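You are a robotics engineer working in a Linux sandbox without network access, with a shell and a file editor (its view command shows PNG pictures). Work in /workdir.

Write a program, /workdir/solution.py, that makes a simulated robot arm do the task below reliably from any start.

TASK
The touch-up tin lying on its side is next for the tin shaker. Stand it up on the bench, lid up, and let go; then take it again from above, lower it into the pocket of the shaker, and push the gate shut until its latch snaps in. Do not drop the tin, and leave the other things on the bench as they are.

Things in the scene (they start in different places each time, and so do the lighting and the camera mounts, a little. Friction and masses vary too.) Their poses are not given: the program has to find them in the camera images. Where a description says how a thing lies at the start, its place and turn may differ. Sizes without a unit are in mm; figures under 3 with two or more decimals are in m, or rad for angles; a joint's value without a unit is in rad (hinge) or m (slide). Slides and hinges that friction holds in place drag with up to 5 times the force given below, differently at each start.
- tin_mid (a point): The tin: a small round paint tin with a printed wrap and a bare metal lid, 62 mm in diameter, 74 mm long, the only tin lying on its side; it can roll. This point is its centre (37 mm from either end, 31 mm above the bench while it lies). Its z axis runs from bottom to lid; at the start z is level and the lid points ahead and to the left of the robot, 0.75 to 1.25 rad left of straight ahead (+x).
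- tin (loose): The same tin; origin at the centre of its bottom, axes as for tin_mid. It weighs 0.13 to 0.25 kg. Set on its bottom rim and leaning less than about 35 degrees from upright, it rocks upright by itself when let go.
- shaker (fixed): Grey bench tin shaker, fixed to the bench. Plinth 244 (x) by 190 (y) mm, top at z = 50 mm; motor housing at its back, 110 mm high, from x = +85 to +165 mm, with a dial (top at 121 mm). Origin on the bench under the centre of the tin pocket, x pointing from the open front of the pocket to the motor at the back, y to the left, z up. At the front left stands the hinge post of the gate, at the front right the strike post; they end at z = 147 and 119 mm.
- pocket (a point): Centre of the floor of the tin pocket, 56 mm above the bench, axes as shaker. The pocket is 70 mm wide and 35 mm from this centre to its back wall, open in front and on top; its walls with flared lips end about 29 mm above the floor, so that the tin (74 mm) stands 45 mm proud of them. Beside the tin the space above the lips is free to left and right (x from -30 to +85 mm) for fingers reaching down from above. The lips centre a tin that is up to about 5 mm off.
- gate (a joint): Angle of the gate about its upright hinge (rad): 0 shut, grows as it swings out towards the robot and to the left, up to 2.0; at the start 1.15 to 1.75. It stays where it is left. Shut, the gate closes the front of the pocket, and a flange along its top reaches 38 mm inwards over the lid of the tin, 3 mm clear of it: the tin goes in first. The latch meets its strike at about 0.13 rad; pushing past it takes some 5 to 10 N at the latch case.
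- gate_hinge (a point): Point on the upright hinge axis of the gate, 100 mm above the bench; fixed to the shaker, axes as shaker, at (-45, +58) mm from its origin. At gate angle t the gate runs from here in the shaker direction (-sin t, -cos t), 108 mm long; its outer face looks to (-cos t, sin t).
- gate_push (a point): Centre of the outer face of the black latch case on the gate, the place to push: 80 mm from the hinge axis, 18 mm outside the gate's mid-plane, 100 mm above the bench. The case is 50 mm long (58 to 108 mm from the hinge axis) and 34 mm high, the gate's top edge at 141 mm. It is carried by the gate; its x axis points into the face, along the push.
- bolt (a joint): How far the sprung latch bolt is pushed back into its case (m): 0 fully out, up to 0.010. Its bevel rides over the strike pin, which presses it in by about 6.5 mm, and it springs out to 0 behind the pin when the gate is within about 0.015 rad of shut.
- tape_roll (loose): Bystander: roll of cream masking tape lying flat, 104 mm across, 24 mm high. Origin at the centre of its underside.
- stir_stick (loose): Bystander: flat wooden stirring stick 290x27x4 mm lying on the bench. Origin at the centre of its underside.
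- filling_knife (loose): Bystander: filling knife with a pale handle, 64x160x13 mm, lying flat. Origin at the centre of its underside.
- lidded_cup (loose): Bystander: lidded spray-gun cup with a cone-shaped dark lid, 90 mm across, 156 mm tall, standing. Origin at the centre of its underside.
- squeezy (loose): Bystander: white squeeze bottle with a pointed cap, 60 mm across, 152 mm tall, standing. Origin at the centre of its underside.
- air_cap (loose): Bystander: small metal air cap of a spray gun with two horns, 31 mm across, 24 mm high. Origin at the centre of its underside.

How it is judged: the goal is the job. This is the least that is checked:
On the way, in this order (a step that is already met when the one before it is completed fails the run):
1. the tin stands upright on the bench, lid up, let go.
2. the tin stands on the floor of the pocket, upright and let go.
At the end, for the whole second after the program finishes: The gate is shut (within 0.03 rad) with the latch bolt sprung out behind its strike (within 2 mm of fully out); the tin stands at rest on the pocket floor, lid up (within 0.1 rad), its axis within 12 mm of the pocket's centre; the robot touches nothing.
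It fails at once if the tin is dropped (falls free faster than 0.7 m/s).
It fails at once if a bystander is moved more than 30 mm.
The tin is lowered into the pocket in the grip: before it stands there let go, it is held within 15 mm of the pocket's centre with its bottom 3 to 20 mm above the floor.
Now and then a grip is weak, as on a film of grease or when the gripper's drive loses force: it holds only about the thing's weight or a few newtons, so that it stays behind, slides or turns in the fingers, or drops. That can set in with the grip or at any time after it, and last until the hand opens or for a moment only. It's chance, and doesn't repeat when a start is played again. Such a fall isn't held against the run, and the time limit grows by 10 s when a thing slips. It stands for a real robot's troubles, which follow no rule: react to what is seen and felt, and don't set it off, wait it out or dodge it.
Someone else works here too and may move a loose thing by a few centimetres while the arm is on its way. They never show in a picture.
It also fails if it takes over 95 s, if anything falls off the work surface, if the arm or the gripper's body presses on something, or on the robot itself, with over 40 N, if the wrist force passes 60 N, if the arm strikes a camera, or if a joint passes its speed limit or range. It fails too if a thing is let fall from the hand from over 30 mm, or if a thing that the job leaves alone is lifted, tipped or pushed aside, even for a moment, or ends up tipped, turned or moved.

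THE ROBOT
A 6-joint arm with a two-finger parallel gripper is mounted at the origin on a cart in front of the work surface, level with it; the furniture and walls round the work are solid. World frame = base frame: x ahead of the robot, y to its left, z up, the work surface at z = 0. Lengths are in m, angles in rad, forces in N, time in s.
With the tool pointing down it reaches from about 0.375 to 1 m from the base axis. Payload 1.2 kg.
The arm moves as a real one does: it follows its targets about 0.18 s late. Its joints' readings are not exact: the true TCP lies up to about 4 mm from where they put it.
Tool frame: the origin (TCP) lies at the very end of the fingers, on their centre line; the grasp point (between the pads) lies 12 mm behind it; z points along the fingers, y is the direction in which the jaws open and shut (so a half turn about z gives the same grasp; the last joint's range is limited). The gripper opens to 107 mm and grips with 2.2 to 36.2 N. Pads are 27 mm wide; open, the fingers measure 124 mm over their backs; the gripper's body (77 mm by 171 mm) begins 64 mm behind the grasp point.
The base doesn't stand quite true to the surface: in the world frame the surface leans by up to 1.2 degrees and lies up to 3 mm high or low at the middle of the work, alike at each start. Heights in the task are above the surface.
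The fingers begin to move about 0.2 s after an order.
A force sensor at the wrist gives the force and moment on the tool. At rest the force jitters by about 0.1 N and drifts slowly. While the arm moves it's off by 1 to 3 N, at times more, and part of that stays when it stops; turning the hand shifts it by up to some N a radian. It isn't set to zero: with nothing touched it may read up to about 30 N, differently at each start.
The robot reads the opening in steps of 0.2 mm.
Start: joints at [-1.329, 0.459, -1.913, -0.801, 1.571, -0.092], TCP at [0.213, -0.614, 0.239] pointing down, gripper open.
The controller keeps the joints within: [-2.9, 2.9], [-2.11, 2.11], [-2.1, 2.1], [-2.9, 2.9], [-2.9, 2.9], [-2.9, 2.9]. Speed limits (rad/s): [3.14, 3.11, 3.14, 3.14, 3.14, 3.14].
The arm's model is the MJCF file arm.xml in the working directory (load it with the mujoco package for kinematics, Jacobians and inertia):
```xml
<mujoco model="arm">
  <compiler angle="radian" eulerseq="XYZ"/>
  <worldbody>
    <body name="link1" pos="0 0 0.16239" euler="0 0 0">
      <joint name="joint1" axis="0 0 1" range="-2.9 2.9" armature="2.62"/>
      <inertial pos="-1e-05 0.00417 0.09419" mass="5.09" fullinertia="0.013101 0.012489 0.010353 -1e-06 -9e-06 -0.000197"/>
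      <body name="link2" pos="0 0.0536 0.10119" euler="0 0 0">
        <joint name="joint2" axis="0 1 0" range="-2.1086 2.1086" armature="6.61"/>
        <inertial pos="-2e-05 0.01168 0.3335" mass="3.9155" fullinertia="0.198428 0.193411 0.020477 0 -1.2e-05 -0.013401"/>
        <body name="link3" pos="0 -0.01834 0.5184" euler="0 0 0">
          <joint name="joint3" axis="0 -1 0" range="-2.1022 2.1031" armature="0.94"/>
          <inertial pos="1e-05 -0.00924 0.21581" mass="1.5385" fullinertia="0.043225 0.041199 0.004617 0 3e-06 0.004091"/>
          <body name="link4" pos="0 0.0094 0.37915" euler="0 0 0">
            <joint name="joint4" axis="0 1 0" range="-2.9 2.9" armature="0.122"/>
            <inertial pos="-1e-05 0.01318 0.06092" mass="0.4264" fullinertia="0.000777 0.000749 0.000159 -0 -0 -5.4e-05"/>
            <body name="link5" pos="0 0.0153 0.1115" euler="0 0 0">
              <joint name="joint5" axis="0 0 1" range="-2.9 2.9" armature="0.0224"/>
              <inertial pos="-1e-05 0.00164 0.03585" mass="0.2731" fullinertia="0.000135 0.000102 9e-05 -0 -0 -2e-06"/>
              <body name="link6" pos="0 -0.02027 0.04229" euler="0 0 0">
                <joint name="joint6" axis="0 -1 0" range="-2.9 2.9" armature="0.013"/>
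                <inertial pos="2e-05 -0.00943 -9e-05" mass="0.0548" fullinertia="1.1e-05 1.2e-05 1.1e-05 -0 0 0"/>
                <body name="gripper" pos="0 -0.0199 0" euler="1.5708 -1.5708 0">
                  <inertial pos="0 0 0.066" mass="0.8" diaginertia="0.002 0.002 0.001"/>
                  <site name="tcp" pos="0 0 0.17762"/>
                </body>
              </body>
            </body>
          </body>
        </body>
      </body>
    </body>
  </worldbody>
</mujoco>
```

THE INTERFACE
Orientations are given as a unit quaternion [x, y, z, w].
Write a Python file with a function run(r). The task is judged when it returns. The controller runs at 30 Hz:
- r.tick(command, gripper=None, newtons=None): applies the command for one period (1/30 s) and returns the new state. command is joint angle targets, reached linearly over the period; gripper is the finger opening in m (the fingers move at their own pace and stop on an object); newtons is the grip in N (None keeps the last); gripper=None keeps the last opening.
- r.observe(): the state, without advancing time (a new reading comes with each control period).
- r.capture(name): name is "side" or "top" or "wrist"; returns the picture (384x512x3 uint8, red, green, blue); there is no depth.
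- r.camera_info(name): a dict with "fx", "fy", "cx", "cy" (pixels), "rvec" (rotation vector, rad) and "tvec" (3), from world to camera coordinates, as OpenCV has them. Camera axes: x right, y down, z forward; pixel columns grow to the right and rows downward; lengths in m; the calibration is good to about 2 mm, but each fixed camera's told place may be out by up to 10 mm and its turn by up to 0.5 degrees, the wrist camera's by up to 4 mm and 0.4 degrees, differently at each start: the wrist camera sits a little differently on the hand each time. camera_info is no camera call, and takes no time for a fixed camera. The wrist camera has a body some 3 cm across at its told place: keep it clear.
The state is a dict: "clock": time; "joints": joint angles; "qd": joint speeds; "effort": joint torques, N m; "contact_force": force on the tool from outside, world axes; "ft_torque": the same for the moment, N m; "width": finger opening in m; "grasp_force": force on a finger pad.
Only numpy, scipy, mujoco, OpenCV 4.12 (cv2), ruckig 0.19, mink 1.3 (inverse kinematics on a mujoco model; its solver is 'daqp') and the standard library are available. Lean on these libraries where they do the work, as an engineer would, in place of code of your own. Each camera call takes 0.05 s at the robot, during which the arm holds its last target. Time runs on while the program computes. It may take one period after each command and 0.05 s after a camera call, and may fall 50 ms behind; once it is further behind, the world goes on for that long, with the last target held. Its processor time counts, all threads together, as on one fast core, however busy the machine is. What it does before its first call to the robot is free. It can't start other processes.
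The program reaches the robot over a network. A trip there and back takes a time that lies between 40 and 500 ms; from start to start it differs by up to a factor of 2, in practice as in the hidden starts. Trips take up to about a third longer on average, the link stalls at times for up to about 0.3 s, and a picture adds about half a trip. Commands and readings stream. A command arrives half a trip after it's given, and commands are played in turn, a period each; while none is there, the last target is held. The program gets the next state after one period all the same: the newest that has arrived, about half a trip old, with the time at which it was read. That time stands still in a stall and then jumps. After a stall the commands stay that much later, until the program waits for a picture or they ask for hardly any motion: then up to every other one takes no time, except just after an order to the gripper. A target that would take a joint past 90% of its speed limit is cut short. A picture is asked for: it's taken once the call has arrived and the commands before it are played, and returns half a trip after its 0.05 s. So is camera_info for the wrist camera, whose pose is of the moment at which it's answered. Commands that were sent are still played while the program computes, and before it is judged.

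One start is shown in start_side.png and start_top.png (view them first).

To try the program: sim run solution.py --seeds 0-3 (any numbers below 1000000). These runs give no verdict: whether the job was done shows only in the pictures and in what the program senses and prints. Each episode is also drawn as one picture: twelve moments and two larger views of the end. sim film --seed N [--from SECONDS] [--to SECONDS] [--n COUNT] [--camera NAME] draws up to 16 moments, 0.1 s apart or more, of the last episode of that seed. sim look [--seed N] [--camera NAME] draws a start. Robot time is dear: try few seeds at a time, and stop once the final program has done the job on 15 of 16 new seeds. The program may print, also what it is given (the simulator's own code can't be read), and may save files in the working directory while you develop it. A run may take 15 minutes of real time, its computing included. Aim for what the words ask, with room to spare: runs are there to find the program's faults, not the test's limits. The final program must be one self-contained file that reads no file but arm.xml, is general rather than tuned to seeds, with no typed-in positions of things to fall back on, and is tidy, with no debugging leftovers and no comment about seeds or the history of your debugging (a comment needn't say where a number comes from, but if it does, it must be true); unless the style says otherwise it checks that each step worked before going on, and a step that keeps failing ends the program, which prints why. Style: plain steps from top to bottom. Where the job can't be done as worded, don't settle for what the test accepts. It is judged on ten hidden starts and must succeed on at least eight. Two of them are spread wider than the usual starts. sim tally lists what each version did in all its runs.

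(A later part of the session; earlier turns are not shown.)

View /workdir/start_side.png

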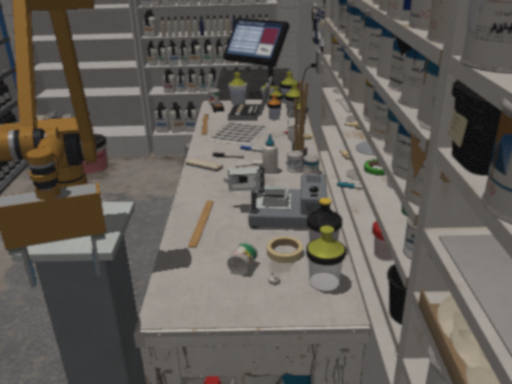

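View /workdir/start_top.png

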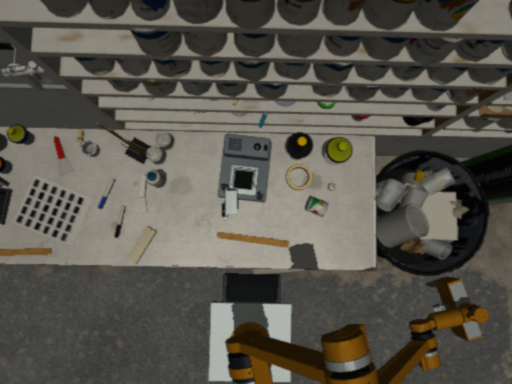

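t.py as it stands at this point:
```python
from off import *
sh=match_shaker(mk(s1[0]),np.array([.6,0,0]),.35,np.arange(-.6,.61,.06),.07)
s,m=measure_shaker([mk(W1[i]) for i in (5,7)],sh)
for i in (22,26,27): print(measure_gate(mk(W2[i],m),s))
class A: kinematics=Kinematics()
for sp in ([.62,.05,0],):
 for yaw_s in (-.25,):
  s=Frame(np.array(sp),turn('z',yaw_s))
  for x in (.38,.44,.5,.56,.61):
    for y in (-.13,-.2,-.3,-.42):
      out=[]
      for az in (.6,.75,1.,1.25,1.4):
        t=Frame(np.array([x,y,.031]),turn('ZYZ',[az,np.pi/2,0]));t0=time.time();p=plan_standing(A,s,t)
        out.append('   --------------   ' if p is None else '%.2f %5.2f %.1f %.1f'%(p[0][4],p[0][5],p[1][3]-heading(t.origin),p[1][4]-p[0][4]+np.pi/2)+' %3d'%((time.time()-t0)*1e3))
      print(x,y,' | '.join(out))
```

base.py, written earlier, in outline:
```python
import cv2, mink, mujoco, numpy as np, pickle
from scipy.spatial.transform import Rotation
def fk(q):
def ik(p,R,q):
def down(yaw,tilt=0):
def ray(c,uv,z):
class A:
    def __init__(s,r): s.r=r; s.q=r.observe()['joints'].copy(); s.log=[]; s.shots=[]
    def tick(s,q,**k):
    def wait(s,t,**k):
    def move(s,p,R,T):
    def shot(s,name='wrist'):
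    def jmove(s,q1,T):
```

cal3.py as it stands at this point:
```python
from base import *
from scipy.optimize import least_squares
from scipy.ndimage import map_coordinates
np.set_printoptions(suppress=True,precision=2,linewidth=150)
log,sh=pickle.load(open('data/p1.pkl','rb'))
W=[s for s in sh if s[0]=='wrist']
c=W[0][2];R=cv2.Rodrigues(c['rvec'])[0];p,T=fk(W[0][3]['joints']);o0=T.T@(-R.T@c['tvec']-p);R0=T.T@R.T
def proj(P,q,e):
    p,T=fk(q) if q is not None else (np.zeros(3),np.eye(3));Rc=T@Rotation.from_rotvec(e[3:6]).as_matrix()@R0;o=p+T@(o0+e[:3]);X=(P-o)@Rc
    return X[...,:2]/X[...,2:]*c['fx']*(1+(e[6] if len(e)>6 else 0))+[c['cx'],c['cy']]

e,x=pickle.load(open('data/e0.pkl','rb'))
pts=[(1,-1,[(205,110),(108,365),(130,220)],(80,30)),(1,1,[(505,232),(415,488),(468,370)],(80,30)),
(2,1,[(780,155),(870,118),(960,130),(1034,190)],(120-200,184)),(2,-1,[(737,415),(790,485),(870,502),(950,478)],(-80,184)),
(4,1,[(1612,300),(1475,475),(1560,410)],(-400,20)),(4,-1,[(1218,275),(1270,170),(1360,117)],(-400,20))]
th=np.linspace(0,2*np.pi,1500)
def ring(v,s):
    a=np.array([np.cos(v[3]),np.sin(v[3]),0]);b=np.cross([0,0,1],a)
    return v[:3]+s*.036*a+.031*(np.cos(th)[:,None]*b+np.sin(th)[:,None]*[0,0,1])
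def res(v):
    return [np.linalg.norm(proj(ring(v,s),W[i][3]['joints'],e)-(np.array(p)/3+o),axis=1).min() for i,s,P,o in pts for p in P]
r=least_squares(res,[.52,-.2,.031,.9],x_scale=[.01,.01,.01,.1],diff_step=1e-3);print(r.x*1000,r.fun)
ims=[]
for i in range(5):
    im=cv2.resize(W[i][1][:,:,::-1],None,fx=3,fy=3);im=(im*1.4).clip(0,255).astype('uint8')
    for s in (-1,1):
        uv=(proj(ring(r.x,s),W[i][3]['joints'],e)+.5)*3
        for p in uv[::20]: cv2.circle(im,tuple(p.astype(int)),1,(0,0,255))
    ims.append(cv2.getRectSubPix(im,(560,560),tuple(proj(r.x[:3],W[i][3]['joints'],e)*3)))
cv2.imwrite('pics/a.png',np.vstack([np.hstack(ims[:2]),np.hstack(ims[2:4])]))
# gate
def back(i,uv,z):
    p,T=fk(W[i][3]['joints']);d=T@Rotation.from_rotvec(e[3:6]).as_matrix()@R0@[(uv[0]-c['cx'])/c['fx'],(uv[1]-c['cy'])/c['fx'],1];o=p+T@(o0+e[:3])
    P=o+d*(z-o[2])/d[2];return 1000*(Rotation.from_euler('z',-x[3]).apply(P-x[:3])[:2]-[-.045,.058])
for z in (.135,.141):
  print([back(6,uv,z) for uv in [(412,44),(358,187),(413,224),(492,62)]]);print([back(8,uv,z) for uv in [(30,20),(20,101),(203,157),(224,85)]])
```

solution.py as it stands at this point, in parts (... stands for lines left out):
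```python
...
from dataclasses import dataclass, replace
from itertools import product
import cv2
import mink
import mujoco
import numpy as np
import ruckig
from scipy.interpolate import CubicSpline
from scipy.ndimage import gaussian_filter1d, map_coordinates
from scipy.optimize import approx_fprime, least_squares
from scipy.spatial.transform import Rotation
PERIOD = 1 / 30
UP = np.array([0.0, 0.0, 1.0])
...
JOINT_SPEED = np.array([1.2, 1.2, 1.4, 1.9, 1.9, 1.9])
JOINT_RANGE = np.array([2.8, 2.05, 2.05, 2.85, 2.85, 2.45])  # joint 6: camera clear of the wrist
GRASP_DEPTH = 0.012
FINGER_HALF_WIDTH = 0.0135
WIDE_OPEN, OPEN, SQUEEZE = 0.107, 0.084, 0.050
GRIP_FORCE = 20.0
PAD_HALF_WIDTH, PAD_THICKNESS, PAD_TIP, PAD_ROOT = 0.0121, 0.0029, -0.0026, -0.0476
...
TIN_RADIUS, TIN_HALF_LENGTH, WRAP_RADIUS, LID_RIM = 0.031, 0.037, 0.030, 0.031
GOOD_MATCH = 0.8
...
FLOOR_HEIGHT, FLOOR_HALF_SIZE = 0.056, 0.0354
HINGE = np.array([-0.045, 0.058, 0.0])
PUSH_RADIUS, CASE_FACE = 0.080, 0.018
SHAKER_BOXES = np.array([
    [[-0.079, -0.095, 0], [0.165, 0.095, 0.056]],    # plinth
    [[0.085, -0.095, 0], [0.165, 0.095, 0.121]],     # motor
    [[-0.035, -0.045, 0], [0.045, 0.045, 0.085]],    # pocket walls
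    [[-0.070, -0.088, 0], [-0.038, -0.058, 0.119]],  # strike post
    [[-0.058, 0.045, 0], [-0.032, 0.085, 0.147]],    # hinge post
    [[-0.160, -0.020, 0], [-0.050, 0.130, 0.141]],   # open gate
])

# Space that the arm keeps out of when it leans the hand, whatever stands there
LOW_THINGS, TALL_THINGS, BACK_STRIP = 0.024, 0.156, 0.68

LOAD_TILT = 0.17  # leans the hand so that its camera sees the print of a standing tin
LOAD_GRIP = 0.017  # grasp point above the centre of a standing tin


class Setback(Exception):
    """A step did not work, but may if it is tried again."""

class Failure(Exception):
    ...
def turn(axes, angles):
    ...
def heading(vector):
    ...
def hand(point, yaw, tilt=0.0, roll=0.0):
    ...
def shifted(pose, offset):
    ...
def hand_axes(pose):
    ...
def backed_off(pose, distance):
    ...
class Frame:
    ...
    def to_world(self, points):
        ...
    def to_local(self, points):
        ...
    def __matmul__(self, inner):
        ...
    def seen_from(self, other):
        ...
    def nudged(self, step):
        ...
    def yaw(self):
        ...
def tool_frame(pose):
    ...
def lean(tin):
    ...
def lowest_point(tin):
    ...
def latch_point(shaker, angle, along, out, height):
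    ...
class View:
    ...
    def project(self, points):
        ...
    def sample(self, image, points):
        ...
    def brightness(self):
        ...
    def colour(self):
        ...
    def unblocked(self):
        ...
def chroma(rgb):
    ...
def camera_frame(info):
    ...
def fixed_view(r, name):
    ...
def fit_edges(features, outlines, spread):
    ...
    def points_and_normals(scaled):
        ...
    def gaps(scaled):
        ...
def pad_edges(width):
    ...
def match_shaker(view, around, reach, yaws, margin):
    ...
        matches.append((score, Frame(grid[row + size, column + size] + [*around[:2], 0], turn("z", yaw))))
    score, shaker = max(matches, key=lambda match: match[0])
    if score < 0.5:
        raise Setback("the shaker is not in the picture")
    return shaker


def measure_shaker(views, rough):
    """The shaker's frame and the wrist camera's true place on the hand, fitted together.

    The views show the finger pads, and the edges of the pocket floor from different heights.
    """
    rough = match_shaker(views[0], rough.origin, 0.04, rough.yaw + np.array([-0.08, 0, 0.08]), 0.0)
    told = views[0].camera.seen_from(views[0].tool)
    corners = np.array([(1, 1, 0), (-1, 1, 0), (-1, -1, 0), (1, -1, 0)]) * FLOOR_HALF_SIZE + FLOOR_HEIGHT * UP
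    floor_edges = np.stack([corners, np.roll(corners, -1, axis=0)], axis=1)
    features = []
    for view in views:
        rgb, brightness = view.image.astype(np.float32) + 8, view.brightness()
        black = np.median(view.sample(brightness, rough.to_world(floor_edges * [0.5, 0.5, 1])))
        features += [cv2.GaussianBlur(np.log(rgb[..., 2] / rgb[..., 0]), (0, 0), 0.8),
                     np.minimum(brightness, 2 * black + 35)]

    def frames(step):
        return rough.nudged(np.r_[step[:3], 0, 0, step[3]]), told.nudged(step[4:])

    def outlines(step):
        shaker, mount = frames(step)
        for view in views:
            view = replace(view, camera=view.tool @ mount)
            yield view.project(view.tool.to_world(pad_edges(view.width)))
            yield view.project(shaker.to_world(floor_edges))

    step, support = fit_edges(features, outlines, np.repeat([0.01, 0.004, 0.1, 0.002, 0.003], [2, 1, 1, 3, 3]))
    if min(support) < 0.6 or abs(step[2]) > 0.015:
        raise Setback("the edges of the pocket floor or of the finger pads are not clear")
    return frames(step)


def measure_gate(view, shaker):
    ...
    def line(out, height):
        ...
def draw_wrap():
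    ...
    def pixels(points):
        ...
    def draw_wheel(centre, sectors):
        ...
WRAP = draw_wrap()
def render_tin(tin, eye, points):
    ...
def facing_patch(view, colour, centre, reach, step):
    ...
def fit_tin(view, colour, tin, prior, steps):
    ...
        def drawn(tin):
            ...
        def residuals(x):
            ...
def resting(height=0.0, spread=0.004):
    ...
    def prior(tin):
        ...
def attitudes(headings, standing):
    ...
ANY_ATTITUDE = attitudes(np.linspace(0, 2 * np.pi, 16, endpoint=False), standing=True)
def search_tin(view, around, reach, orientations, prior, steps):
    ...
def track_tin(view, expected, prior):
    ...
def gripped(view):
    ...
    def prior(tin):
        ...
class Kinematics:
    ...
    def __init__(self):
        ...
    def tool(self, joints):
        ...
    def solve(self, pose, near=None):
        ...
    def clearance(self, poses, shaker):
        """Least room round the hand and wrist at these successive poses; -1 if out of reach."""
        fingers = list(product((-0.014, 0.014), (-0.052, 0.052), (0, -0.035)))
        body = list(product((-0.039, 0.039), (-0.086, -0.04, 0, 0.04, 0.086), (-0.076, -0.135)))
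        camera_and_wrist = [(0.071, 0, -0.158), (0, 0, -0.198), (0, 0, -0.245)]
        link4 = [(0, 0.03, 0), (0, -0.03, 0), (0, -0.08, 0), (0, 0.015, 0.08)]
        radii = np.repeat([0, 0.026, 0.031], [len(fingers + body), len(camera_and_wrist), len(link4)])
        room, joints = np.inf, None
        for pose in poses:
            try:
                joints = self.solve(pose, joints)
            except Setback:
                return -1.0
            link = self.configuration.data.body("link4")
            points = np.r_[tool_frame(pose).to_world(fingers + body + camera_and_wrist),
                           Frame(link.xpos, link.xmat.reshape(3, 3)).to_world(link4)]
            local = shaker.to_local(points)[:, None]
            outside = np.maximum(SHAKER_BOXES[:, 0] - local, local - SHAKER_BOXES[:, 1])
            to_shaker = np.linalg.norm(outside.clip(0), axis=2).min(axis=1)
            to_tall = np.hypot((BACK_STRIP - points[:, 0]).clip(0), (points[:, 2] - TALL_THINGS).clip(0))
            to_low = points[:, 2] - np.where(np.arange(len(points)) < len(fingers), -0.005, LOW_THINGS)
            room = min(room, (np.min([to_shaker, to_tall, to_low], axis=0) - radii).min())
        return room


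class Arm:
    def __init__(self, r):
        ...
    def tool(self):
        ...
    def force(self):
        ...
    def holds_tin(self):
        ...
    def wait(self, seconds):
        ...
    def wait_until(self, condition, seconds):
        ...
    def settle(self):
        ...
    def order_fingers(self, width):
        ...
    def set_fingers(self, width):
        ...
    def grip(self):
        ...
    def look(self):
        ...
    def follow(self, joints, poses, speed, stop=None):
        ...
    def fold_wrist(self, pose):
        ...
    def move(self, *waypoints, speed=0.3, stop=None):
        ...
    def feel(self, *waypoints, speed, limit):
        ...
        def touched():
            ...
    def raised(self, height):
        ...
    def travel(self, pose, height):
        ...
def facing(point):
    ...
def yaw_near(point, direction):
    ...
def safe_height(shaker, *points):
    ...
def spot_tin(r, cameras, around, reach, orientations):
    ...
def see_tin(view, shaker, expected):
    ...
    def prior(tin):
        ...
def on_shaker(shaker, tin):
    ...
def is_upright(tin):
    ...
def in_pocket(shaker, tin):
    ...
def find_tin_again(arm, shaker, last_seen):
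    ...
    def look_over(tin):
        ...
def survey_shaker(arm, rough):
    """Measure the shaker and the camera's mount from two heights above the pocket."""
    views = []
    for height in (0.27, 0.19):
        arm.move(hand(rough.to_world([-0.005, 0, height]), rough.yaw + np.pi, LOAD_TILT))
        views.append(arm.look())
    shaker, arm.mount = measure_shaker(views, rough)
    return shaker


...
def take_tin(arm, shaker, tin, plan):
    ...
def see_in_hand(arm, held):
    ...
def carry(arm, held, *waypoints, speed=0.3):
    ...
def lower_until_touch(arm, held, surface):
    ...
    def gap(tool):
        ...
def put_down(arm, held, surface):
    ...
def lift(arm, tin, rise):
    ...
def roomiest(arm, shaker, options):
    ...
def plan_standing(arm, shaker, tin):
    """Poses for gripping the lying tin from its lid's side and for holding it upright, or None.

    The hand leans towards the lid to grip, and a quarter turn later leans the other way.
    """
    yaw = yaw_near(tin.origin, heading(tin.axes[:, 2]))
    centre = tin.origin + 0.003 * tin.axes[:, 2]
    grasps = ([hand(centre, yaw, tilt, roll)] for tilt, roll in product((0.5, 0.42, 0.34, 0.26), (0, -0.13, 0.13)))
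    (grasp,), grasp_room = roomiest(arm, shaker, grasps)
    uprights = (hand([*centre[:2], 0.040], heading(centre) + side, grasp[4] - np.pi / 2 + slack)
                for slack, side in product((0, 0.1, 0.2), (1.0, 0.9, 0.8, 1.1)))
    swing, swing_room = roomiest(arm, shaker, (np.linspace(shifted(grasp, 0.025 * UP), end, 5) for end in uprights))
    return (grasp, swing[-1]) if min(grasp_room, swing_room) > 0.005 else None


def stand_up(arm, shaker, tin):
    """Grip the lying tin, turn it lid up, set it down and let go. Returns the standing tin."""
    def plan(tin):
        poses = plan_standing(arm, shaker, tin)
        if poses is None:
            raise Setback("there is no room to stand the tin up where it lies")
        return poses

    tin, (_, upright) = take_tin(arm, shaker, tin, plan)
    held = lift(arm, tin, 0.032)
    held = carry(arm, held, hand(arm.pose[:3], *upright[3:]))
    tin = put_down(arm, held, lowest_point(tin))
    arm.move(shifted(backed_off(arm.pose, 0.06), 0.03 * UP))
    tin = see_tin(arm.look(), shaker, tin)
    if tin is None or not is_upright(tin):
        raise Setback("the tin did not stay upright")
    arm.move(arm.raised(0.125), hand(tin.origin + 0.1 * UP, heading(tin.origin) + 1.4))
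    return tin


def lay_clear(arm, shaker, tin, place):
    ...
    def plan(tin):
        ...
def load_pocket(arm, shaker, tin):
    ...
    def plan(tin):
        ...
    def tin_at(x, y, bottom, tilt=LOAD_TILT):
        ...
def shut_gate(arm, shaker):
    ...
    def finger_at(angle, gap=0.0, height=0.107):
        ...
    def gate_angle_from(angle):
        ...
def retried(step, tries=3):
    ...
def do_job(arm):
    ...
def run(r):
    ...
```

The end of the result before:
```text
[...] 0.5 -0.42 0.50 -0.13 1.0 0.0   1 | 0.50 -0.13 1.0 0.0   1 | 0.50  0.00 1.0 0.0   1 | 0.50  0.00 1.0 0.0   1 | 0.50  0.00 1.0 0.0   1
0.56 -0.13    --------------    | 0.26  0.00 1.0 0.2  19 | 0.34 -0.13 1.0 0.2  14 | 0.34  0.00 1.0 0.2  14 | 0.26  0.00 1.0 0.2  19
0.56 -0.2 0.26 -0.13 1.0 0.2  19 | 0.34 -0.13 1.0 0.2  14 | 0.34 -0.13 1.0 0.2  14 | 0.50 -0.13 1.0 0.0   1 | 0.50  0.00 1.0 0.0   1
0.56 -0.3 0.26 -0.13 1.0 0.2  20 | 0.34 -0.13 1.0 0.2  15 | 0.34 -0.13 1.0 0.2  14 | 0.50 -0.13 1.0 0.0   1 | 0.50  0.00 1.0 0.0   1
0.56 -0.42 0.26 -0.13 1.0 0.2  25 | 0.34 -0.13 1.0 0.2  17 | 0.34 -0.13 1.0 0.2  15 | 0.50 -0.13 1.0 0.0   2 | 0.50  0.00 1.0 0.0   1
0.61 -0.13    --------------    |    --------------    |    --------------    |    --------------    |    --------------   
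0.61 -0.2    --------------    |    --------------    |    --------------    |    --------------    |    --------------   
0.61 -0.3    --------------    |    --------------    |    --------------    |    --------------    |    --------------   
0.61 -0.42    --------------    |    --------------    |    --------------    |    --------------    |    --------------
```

```bash
cd /workdir; python - <<'E'
s=open('solution.py').read()
s=s.replace("centre = tin.origin + 0.003 * tin.axes[:, 2]","centre = tin.origin + STAND_GRIP * tin.axes[:, 2]")
s=s.replace("hand([*centre[:2], 0.040], heading","hand([*centre[:2], TIN_HALF_LENGTH + STAND_GRIP], heading")
s=s.replace("shifted(grasp, 0.025 * UP), end, 5)","shifted(grasp, 0.035 * UP), end, 5)").replace("held = lift(arm, tin, 0.032)","held = lift(arm, tin, 0.038)")
s=s.replace("LOAD_TILT = 0.17","STAND_GRIP = 0.011  # grasp point from the centre of a lying tin towards its lid\nLOAD_TILT = 0.17")
s=s.replace("to_tall = np.hypot((BACK_STRIP - points[:, 0])","to_tall = np.hypot((max(BACK_STRIP, pose[0] + 0.11) - points[:, 0])")
open('solution.py','w').write(s)
E
cat > wrap.py <<'E'

# ---- development logging
import pickle as _p, os as _os, time as _t
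_L=[];_G={};_T=[]
def _fmt(x):
    if isinstance(x,Frame): return '(%s lean %.3f az %.2f yaw %.3f)'%(np.round(x.origin*1000,1),lean(x),heading(x.axes[:,2]),x.yaw)
    if isinstance(x,(tuple,list)): return ' '.join(map(_fmt,x))
    if isinstance(x,np.ndarray): return str(np.round(x,3))
    if isinstance(x,(float,np.floating)): return '%.4f'%x
    return str(x)
def _wrap(name,owner=None,extra=None):
    f=getattr(owner,name) if owner else globals()[name]
    def g(*a,**k):
        out=f(*a,**k)
        if name=='fit_tin': _G['like']=out[1];return out
        print('%5.1f %s %s %s'%(_G['r'].observe()['clock'],name,_fmt(out),extra(a) if extra else ''));return out
    setattr(owner,name,g) if owner else globals().__setitem__(name,g)
_wrap('fit_tin')
for _n in 'spot_tin see_tin see_in_hand'.split(): _wrap(_n,extra=lambda a:'like %.2f'%_G['like'])
for _n in 'measure_gate lower_until_touch'.split(): _wrap(_n)
_wrap('measure_shaker')
_wrap('feel',Arm,lambda a:_fmt(a[0].pose[:3]*1000))
_look=Arm.look
def _lk(s):
    v=_look(s);_L.append((s.state['clock'],v.image,v.lens,v.camera.origin,v.camera.axes,v.tool.origin,v.tool.axes,v.width));return v
Arm.look=_lk
_fv=fixed_view
def fixed_view(r,n):
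    v=_fv(r,n);_L.append((r.observe()['clock'],v.image,v.lens,v.camera.origin,v.camera.axes,None,None,None));return v
_w=Arm.wait
def _wt(s,t):
    for _ in range(round(t/PERIOD)): _w(s,PERIOD);_T.append((s.joints,s.state))
Arm.wait=_wt
_run=run
def run(r):
    _G['r']=r;np.set_printoptions(suppress=True)
    try:_run(r)
    finally:
        k=len([f for f in _os.listdir('data') if f.startswith('r')]);_p.dump((_L,_T),open(f'data/r{k}.pkl','wb'));print('saved',k)
E
cat > dev.sh <<'E'
cat solution.py wrap.py > dev.py; sim run dev.py --seeds $1
E
OMP_NUM_THREADS=1 python t.py | cut -c1-130;  sh dev.sh 1-2
```

```text
1.6020000000000016
-0.002999999999999864
0.015000000000000152
0.38 -0.13 0.50  0.00 1.0 0.0   3 | 0.50  0.00 1.0 0.0   2 | 0.50  0.00 1.0 0.0   1 | 0.50  0.00 1.0 0.0   3 | 0.50  0.00 1.0 0.0 
0.38 -0.2 0.50  0.00 1.0 0.0   1 | 0.50  0.00 1.0 0.0   2 | 0.50  0.00 1.0 0.0   1 | 0.50  0.00 1.0 0.0   2 | 0.50  0.00 1.0 0.0  
0.38 -0.3 0.50  0.00 1.0 0.0   2 | 0.50  0.00 1.0 0.0   1 | 0.50  0.00 1.0 0.0   2 | 0.50  0.00 1.0 0.0   1 | 0.50  0.00 1.0 0.0  
0.38 -0.42 0.50  0.00 1.0 0.0   1 | 0.50  0.00 1.0 0.0   1 | 0.50  0.00 1.0 0.0   1 | 0.50  0.00 1.0 0.0   2 | 0.50  0.00 1.0 0.0 
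0.44 -0.13 0.34  0.00 1.0 0.1   9 | 0.26  0.00 1.0 0.2  17 | 0.34 -0.13 1.0 0.1   9 | 0.50  0.00 1.0 0.0   1 | 0.50  0.00 1.0 0.0 
0.44 -0.2 0.42 -0.13 1.0 0.0   2 | 0.50 -0.13 1.0 0.0   2 | 0.50  0.00 1.0 0.0   1 | 0.50  0.00 1.0 0.0   1 | 0.50  0.00 1.0 0.0  
0.44 -0.3 0.42  0.00 1.0 0.0   2 | 0.50 -0.13 1.0 0.0   1 | 0.50  0.00 1.0 0.0   1 | 0.50  0.00 1.0 0.0   1 | 0.50  0.00 1.0 0.0  
0.44 -0.42 0.50 -0.13 1.0 0.0   2 | 0.50  0.00 1.0 0.0   1 | 0.50  0.00 1.0 0.0   1 | 0.50  0.00 1.0 0.0   1 | 0.50  0.00 1.0 0.0 
0.5 -0.13 0.34 -0.13 1.0 0.1  10 | 0.26  0.00 1.0 0.2  17 | 0.26  0.00 1.0 0.2  16 | 0.26  0.00 1.0 0.2  17 | 0.26 -0.13 1.0 0.2  
0.5 -0.2 0.34 -0.13 1.0 0.1   9 | 0.42 -0.13 1.0 0.0   3 | 0.50 -0.13 1.0 0.0   2 | 0.50  0.00 1.0 0.0   1 | 0.50  0.00 1.0 0.0   
0.5 -0.3 0.42 -0.13 1.0 0.0   2 | 0.50 -0.13 1.0 0.0   2 | 0.50  0.00 1.0 0.0   1 | 0.50  0.00 1.0 0.0   1 | 0.50  0.00 1.0 0.0   
0.5 -0.42 0.50 -0.13 1.0 0.0   2 | 0.50 -0.13 1.0 0.0   2 | 0.50  0.00 1.0 0.0   1 | 0.50  0.00 1.0 0.0   7 | 0.50  0.00 1.0 0.0  
0.56 -0.13    --------------    |    --------------    | 0.26 -0.13 1.0 0.2  17 | 0.26  0.00 1.0 0.2  16 | 0.26  0.00 1.0 0.2  15
0.56 -0.2 0.26 -0.13 1.0 0.2  23 | 0.26 -0.13 1.0 0.2  22 | 0.34 -0.13 1.0 0.1  10 | 0.50 -0.13 1.0 0.0   2 | 0.50  0.00 1.0 0.0  
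0.56 -0.3 0.26 -0.13 1.0 0.2  19 | 0.26 -0.13 1.0 0.2  17 | 0.34 -0.13 1.0 0.1   9 | 0.50 -0.13 1.0 0.0   2 | 0.50  0.00 1.0 0.0  
0.56 -0.42 0.26 -0.13 1.0 0.2  23 | 0.26 -0.13 1.0 0.2  20 | 0.34 -0.13 1.0 0.1  11 | 0.50 -0.13 1.0 0.0   2 | 0.50  0.00 1.0 0.0 
0.61 -0.13 0.26 -0.13 1.0 0.2  18 | 0.26 -0.13 1.0 0.2  18 | 0.34 -0.13 1.0 0.0  22 | 0.26 -0.13 1.0 0.2  17 | 0.26  0.00 1.0 0.1 
0.61 -0.2 0.26 -0.13 1.0 0.2  19 | 0.26 -0.13 1.0 0.2  21 | 0.26 -0.13 1.0 0.2  19 | 0.42 -0.13 1.0 0.0   2 | 0.50 -0.13 1.0 0.0  
0.61 -0.3 0.26 -0.13 1.0 0.2  23 | 0.26 -0.13 1.0 0.2  20 | 0.26 -0.13 1.0 0.2  19 | 0.42 -0.13 1.0 0.0   3 | 0.50 -0.13 1.0 0.0  
0.61 -0.42    --------------    |    --------------    | 0.26 -0.13 1.0 0.2  25 | 0.42 -0.13 1.0 0.0   4 | 0.50 -0.13 1.0 0.0   2
seed 1: ran (45.42 s, 0.28 s of it while the program computed)
  peaks (forces smoothed over 0.04 s; joint_speed as a share of its limit): {'wrist_N': 26.18, 'joint_speed': 0.61}
  printed:
      0.5 spot_tin ([ 377.5 -210.1   29.8] lean 1.564 az 1.13 yaw -0.431) like 0.95
      5.5 measure_shaker ([591.2 114.8   1.8] lean 0.000 az 0.00 yaw -0.219) ([  72.1   -5.  -156.7] lean 0.262 az -3.13 yaw 1.576) 
      8.1 see_tin ([ 383.8 -218.5   33.1] lean 1.553 az 1.10 yaw -0.437) like 0.95
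      9.9 feel False [ 388.811 -208.676   33.315]
     11.6 see_in_hand ([-8.  -0.1 -6.5] lean 2.099 az -0.00 yaw 0.784) like 0.96
     13.7 see_in_hand ([-9.1 -0.1 -5.1] lean 2.098 az 0.00 yaw 0.799) like 0.96
     14.6 feel False [ 388.811 -208.676   54.565]
     15.9 feel True [ 388.811 -208.676   50.885]
     15.9 lower_until_touch 0.0003 
     17.8 see_tin ([ 390.7 -207.1   35.3] lean 0.014 az -1.44 yaw 0.028) like 0.95
     21.2 see_tin ([ 391.5 -206.8   36.4] lean 0.005 az -2.67 yaw 0.032) like 0.90
     22.9 feel False [ 391.402 -206.83    53.438]
     24.6 see_in_hand ([2.8 0.  5.2] lean 2.970 az 3.14 yaw 2.901) like 0.93
     27.2 see_in_hand ([2.4 0.1 7.3] lean 2.968 az 3.14 yaw 2.897) like 0.94
     29.3 feel False [590.175 114.998 118.293]
     30.5 feel True [590.175 114.998 114.146]
     30.5 lower_until_touch -0.0001 
     32.3 see_tin ([591.2 114.5  94.4] lean 0.001 az -1.98 yaw 0.026) like 0.92
     34.2 measure_gate 1.5150 
     36.5 feel False [488.916 243.051 108.845]
     39.4 feel False [498.512 120.949 108.845]
     42.1 feel True [511.606 111.332 108.845]
     44.1 measure_gate 0.0030 
    Done: the tin stands in the pocket and the gate is latched.
    saved 0
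seed 2: ran (47.26 s, 0.32 s of it while the program computed)
  peaks (forces smoothed over 0.04 s; joint_speed as a share of its limit): {'wrist_N': 25.95, 'joint_speed': 0.61}; upsets: ['tin was moved 19 mm at 7.4 s']
  printed:
      0.5 spot_tin ([ 482.3 -375.9   33.2] lean 1.570 az 0.46 yaw -1.106) like 0.94
      5.5 measure_shaker ([602.7  82.5   0.7] lean 0.000 az 0.00 yaw -0.200) ([  73.8   -7.6 -157.7] lean 0.265 az -3.11 yaw 1.571) 
      8.5 see_tin ([ 492.6 -381.2   32.1] lean 1.556 az 0.44 yaw -1.098) like 0.96
     10.3 feel False [ 502.537 -376.513   32.234]
     12.0 see_in_hand ([-9.1 -0.2 -6.7] lean 2.006 az -0.00 yaw 0.678) like 0.96
     14.0 see_in_hand ([-11.2  -0.1  -4.5] lean 1.992 az -0.00 yaw 0.705) like 0.96
     14.9 feel False [ 502.537 -376.513   54.833]
     16.5 feel True [ 502.537 -376.513   48.586]
     16.5 lower_until_touch -0.0022 
     18.4 see_tin ([ 503.7 -375.7   35.4] lean 0.008 az -1.92 yaw 0.017) like 0.96
     22.1 see_tin ([ 505.  -375.5   37. ] lean 0.008 az -2.66 yaw 0.028) like 0.94
     23.8 feel False [ 504.84  -375.572   54.018]
     25.6 see_in_hand ([2.4 0.1 7.9] lean 2.973 az 3.14 yaw 2.923) like 0.96
     28.6 see_in_hand ([2.2 0.2 8.7] lean 2.971 az 3.14 yaw 2.923) like 0.96
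     30.6 feel False [601.349  82.566 118.488]
     31.9 feel True [601.349  82.566 115.508]
     31.9 lower_until_touch 0.0010 
     34.0 see_tin ([603.   82.1  93.6] lean 0.006 az -2.15 yaw 0.021) like 0.95
     35.9 measure_gate 1.4940 
     38.3 feel False [496.774 207.223 107.693]
     41.2 feel False [509.908  86.848 107.693]
     43.8 feel True [522.82   77.655 107.693]
     45.9 measure_gate 0.0030 
    Done: the tin stands in the pocket and the gate is latched.
    saved 1
seed 1 drawn, picture: /workdir/pics/film_7_1.png
seed 2 drawn, picture: /workdir/pics/film_7_2.png
2 run
```

View /workdir/pics/film_7_2.png

```bash
cd /workdir; cat > vw.py <<'E'
import pickle,sys,cv2,numpy as np
L,T=pickle.load(open(f'data/r{sys.argv[1]}.pkl','rb'))
ims=[]
for l in L:
    im=l[1][:,:,::-1].copy();cv2.putText(im,'%.1f'%l[0],(5,25),0,1,(0,0,255),2);ims.append(cv2.resize(im,(440,330)))
ims+=[ims[0]*0]*(-len(ims)%4)
cv2.imwrite('pics/a.png',np.vstack([np.hstack(ims[i:i+4]) for i in range(0,len(ims),4)]))
E
python vw.py 1; python -c "
import pickle,numpy as np
from base import fk
np.set_printoptions(suppress=True,precision=1)
L,T=pickle.load(open('data/r1.pkl','rb'))
for q,s in T[::3]:
    if 41<s['clock']<44.3 or 15.5<s['clock']<17: print(round(s['clock'],2),fk(q)[0]*1000,fk(s['joints'])[0]*1000,s['contact_force'])
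"
```

View /workdir/pics/a.png

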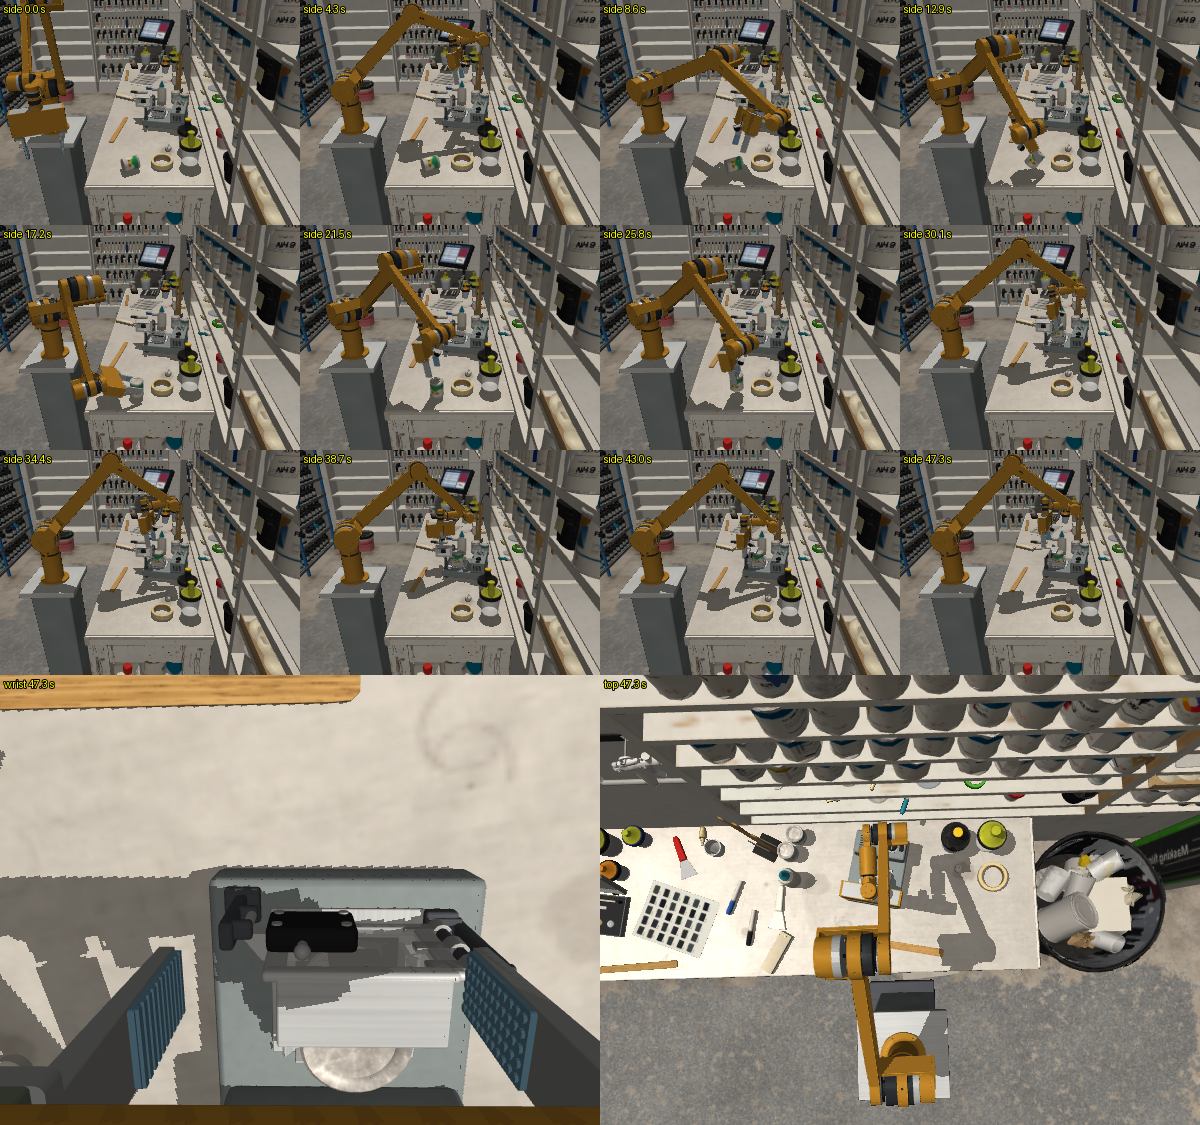

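```text
15.53 [ 512.8 -372.7   46.5] [ 512.8 -372.7   48.1] [ -1.7  -3.1 -17.4]
15.63 [ 512.8 -372.7   45.8] [ 512.8 -372.7   47.4] [ -1.7  -2.9 -17.4]
15.73 [ 512.8 -372.7   45.1] [ 512.8 -372.7   46.7] [ -1.4  -3.1 -17.2]
15.83 [ 512.8 -372.7   44.4] [ 512.8 -372.7   46. ] [ -1.6  -3.  -17.4]
15.94 [ 512.8 -372.7   43.7] [ 512.8 -372.7   45.2] [ -1.4  -2.8 -17.3]
16.03 [ 512.8 -372.7   43. ] [ 512.8 -372.7   44.6] [ -1.6  -3.2 -17.2]
16.13 [ 512.8 -372.7   42.3] [ 512.8 -372.7   43.9] [ -1.7  -3.  -17.5]
16.23 [ 512.8 -372.7   41.6] [ 512.9 -372.6   43.8] [ -2.   -3.7 -13.9]
16.33 [ 512.8 -372.7   42.1] [ 512.9 -372.6   43.7] [ -2.5  -3.9 -10.9]
16.43 [ 512.8 -372.7   43.5] [ 512.9 -372.7   43.7] [-2.8 -4.2 -8.7]
16.53 [ 512.8 -372.7   43.7] [ 512.9 -372.7   43.7] [-2.8 -3.8 -8.8]
16.67 [ 512.8 -372.7   43.7] [ 512.9 -372.7   43.7] [ -2.7  -2.6 -11.4]
16.77 [ 512.8 -372.7   43.7] [ 512.8 -372.7   43.7] [ -1.8  -2.4 -11.1]
16.79 [ 512.8 -372.7   43.7] [ 512.8 -372.7   43.7] [ -1.6  -2.5 -11.3]
16.97 [ 512.8 -372.7   43.7] [ 512.7 -373.1   42.9] [ -1.4  -3.4 -15.5]
41.04 [509.9  86.8  95.7] [509.3  87.2  96.2] [ -3.   -3.  -15.1]
41.14 [509.9  86.8  95.7] [509.6  86.9  96.2] [ -3.2  -3.3 -14.7]
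41.24 [509.9  86.8  95.7] [509.6  86.9  96. ] [ -3.3  -3.5 -14.4]
41.34 [510.1  86.7  95.7] [509.7  86.8  95.9] [ -3.4  -3.8 -14.6]
41.44 [510.8  86.2  95.7] [509.8  86.8  95.8] [ -3.7  -3.9 -14.5]
41.54 [511.7  85.4  95.7] [510.   86.6  95.8] [ -3.4  -4.2 -14.5]
41.64 [512.6  84.7  95.7] [510.5  86.2  95.8] [ -3.9  -4.1 -14.6]
41.74 [513.6  83.9  95.7] [511.3  85.5  95.7] [ -4.1  -3.9 -14.7]
41.84 [514.5  83.2  95.7] [512.3  84.8  95.7] [ -4.1  -4.1 -14.8]
41.94 [515.5  82.5  95.7] [513.2  84.1  95.7] [ -4.1  -3.9 -14.6]
42.05 [516.4  81.7  95.7] [513.9  83.5  95.7] [ -6.1  -2.7 -15.2]
42.14 [517.4  81.   95.7] [514.3  83.1  95.7] [ -7.4  -2.9 -14. ]
42.25 [518.4  80.3  95.7] [515.4  82.3  95.7] [ -7.2  -2.7 -14.1]
42.34 [519.4  79.7  95.7] [516.2  81.7  95.7] [ -7.7  -1.9 -13.8]
42.44 [520.4  79.   95.7] [517.   81.1  95.7] [ -7.9  -1.7 -13.9]
42.54 [521.4  78.4  95.7] [518.1  80.5  95.7] [ -6.3  -2.9 -13.1]
42.64 [522.5  77.8  95.7] [520.   79.4  95.7] [ -4.6  -4.1 -14.3]
42.74 [523.5  77.3  95.7] [521.9  78.5  95.5] [ -4.6  -3.4 -15.4]
42.84 [524.6  76.8  95.7] [522.4  78.1  95.5] [ -3.6  -2.6 -15.6]
42.94 [525.7  76.4  95.7] [522.7  77.9  95.6] [ -6.3  -1.4 -16.3]
43.04 [526.9  75.9  95.7] [522.7  77.9  95.6] [-10.1  -0.2 -16.1]
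43.14 [528.   75.5  95.7] [522.7  77.8  95.7] [-13.2   0.7 -16. ]
43.24 [529.1  75.2  95.7] [522.7  77.7  95.7] [-16.7   1.7 -15.9]
43.35 [530.3  74.8  95.7] [522.7  77.7  95.8] [-20.4   2.3 -15.6]
43.44 [530.4  74.8  95.7] [522.6  77.6  95.8] [-23.5   3.7 -15.4]
43.54 [528.4  75.5  95.7] [522.6  77.6  95.9] [-26.5   3.9 -14.4]
43.65 [525.   76.8  95.7] [522.6  77.6  95.9] [-26.7   4.1 -13.7]
43.74 [523.   77.6  95.7] [522.6  77.7  95.8] [-20.1   3.2  -8.6]
43.8 [522.8  77.6  95.7] [522.6  77.7  95.7] [-15.2   2.2  -9.6]
43.8 [522.   77.7  95.8] [522.6  77.7  95.7] [-15.2   2.2  -9.6]
44.04 [516.2  78.4  96.4] [522.7  77.9  95.6] [ -6.   -0.7 -13.2]
44.14 [507.   79.5 103.9] [522.6  77.9  95.5] [ -5.1  -1.  -13.3]
44.24 [505.7  79.7 122.5] [522.5  77.2  95. ] [ -1.8  -4.  -16.1]
```

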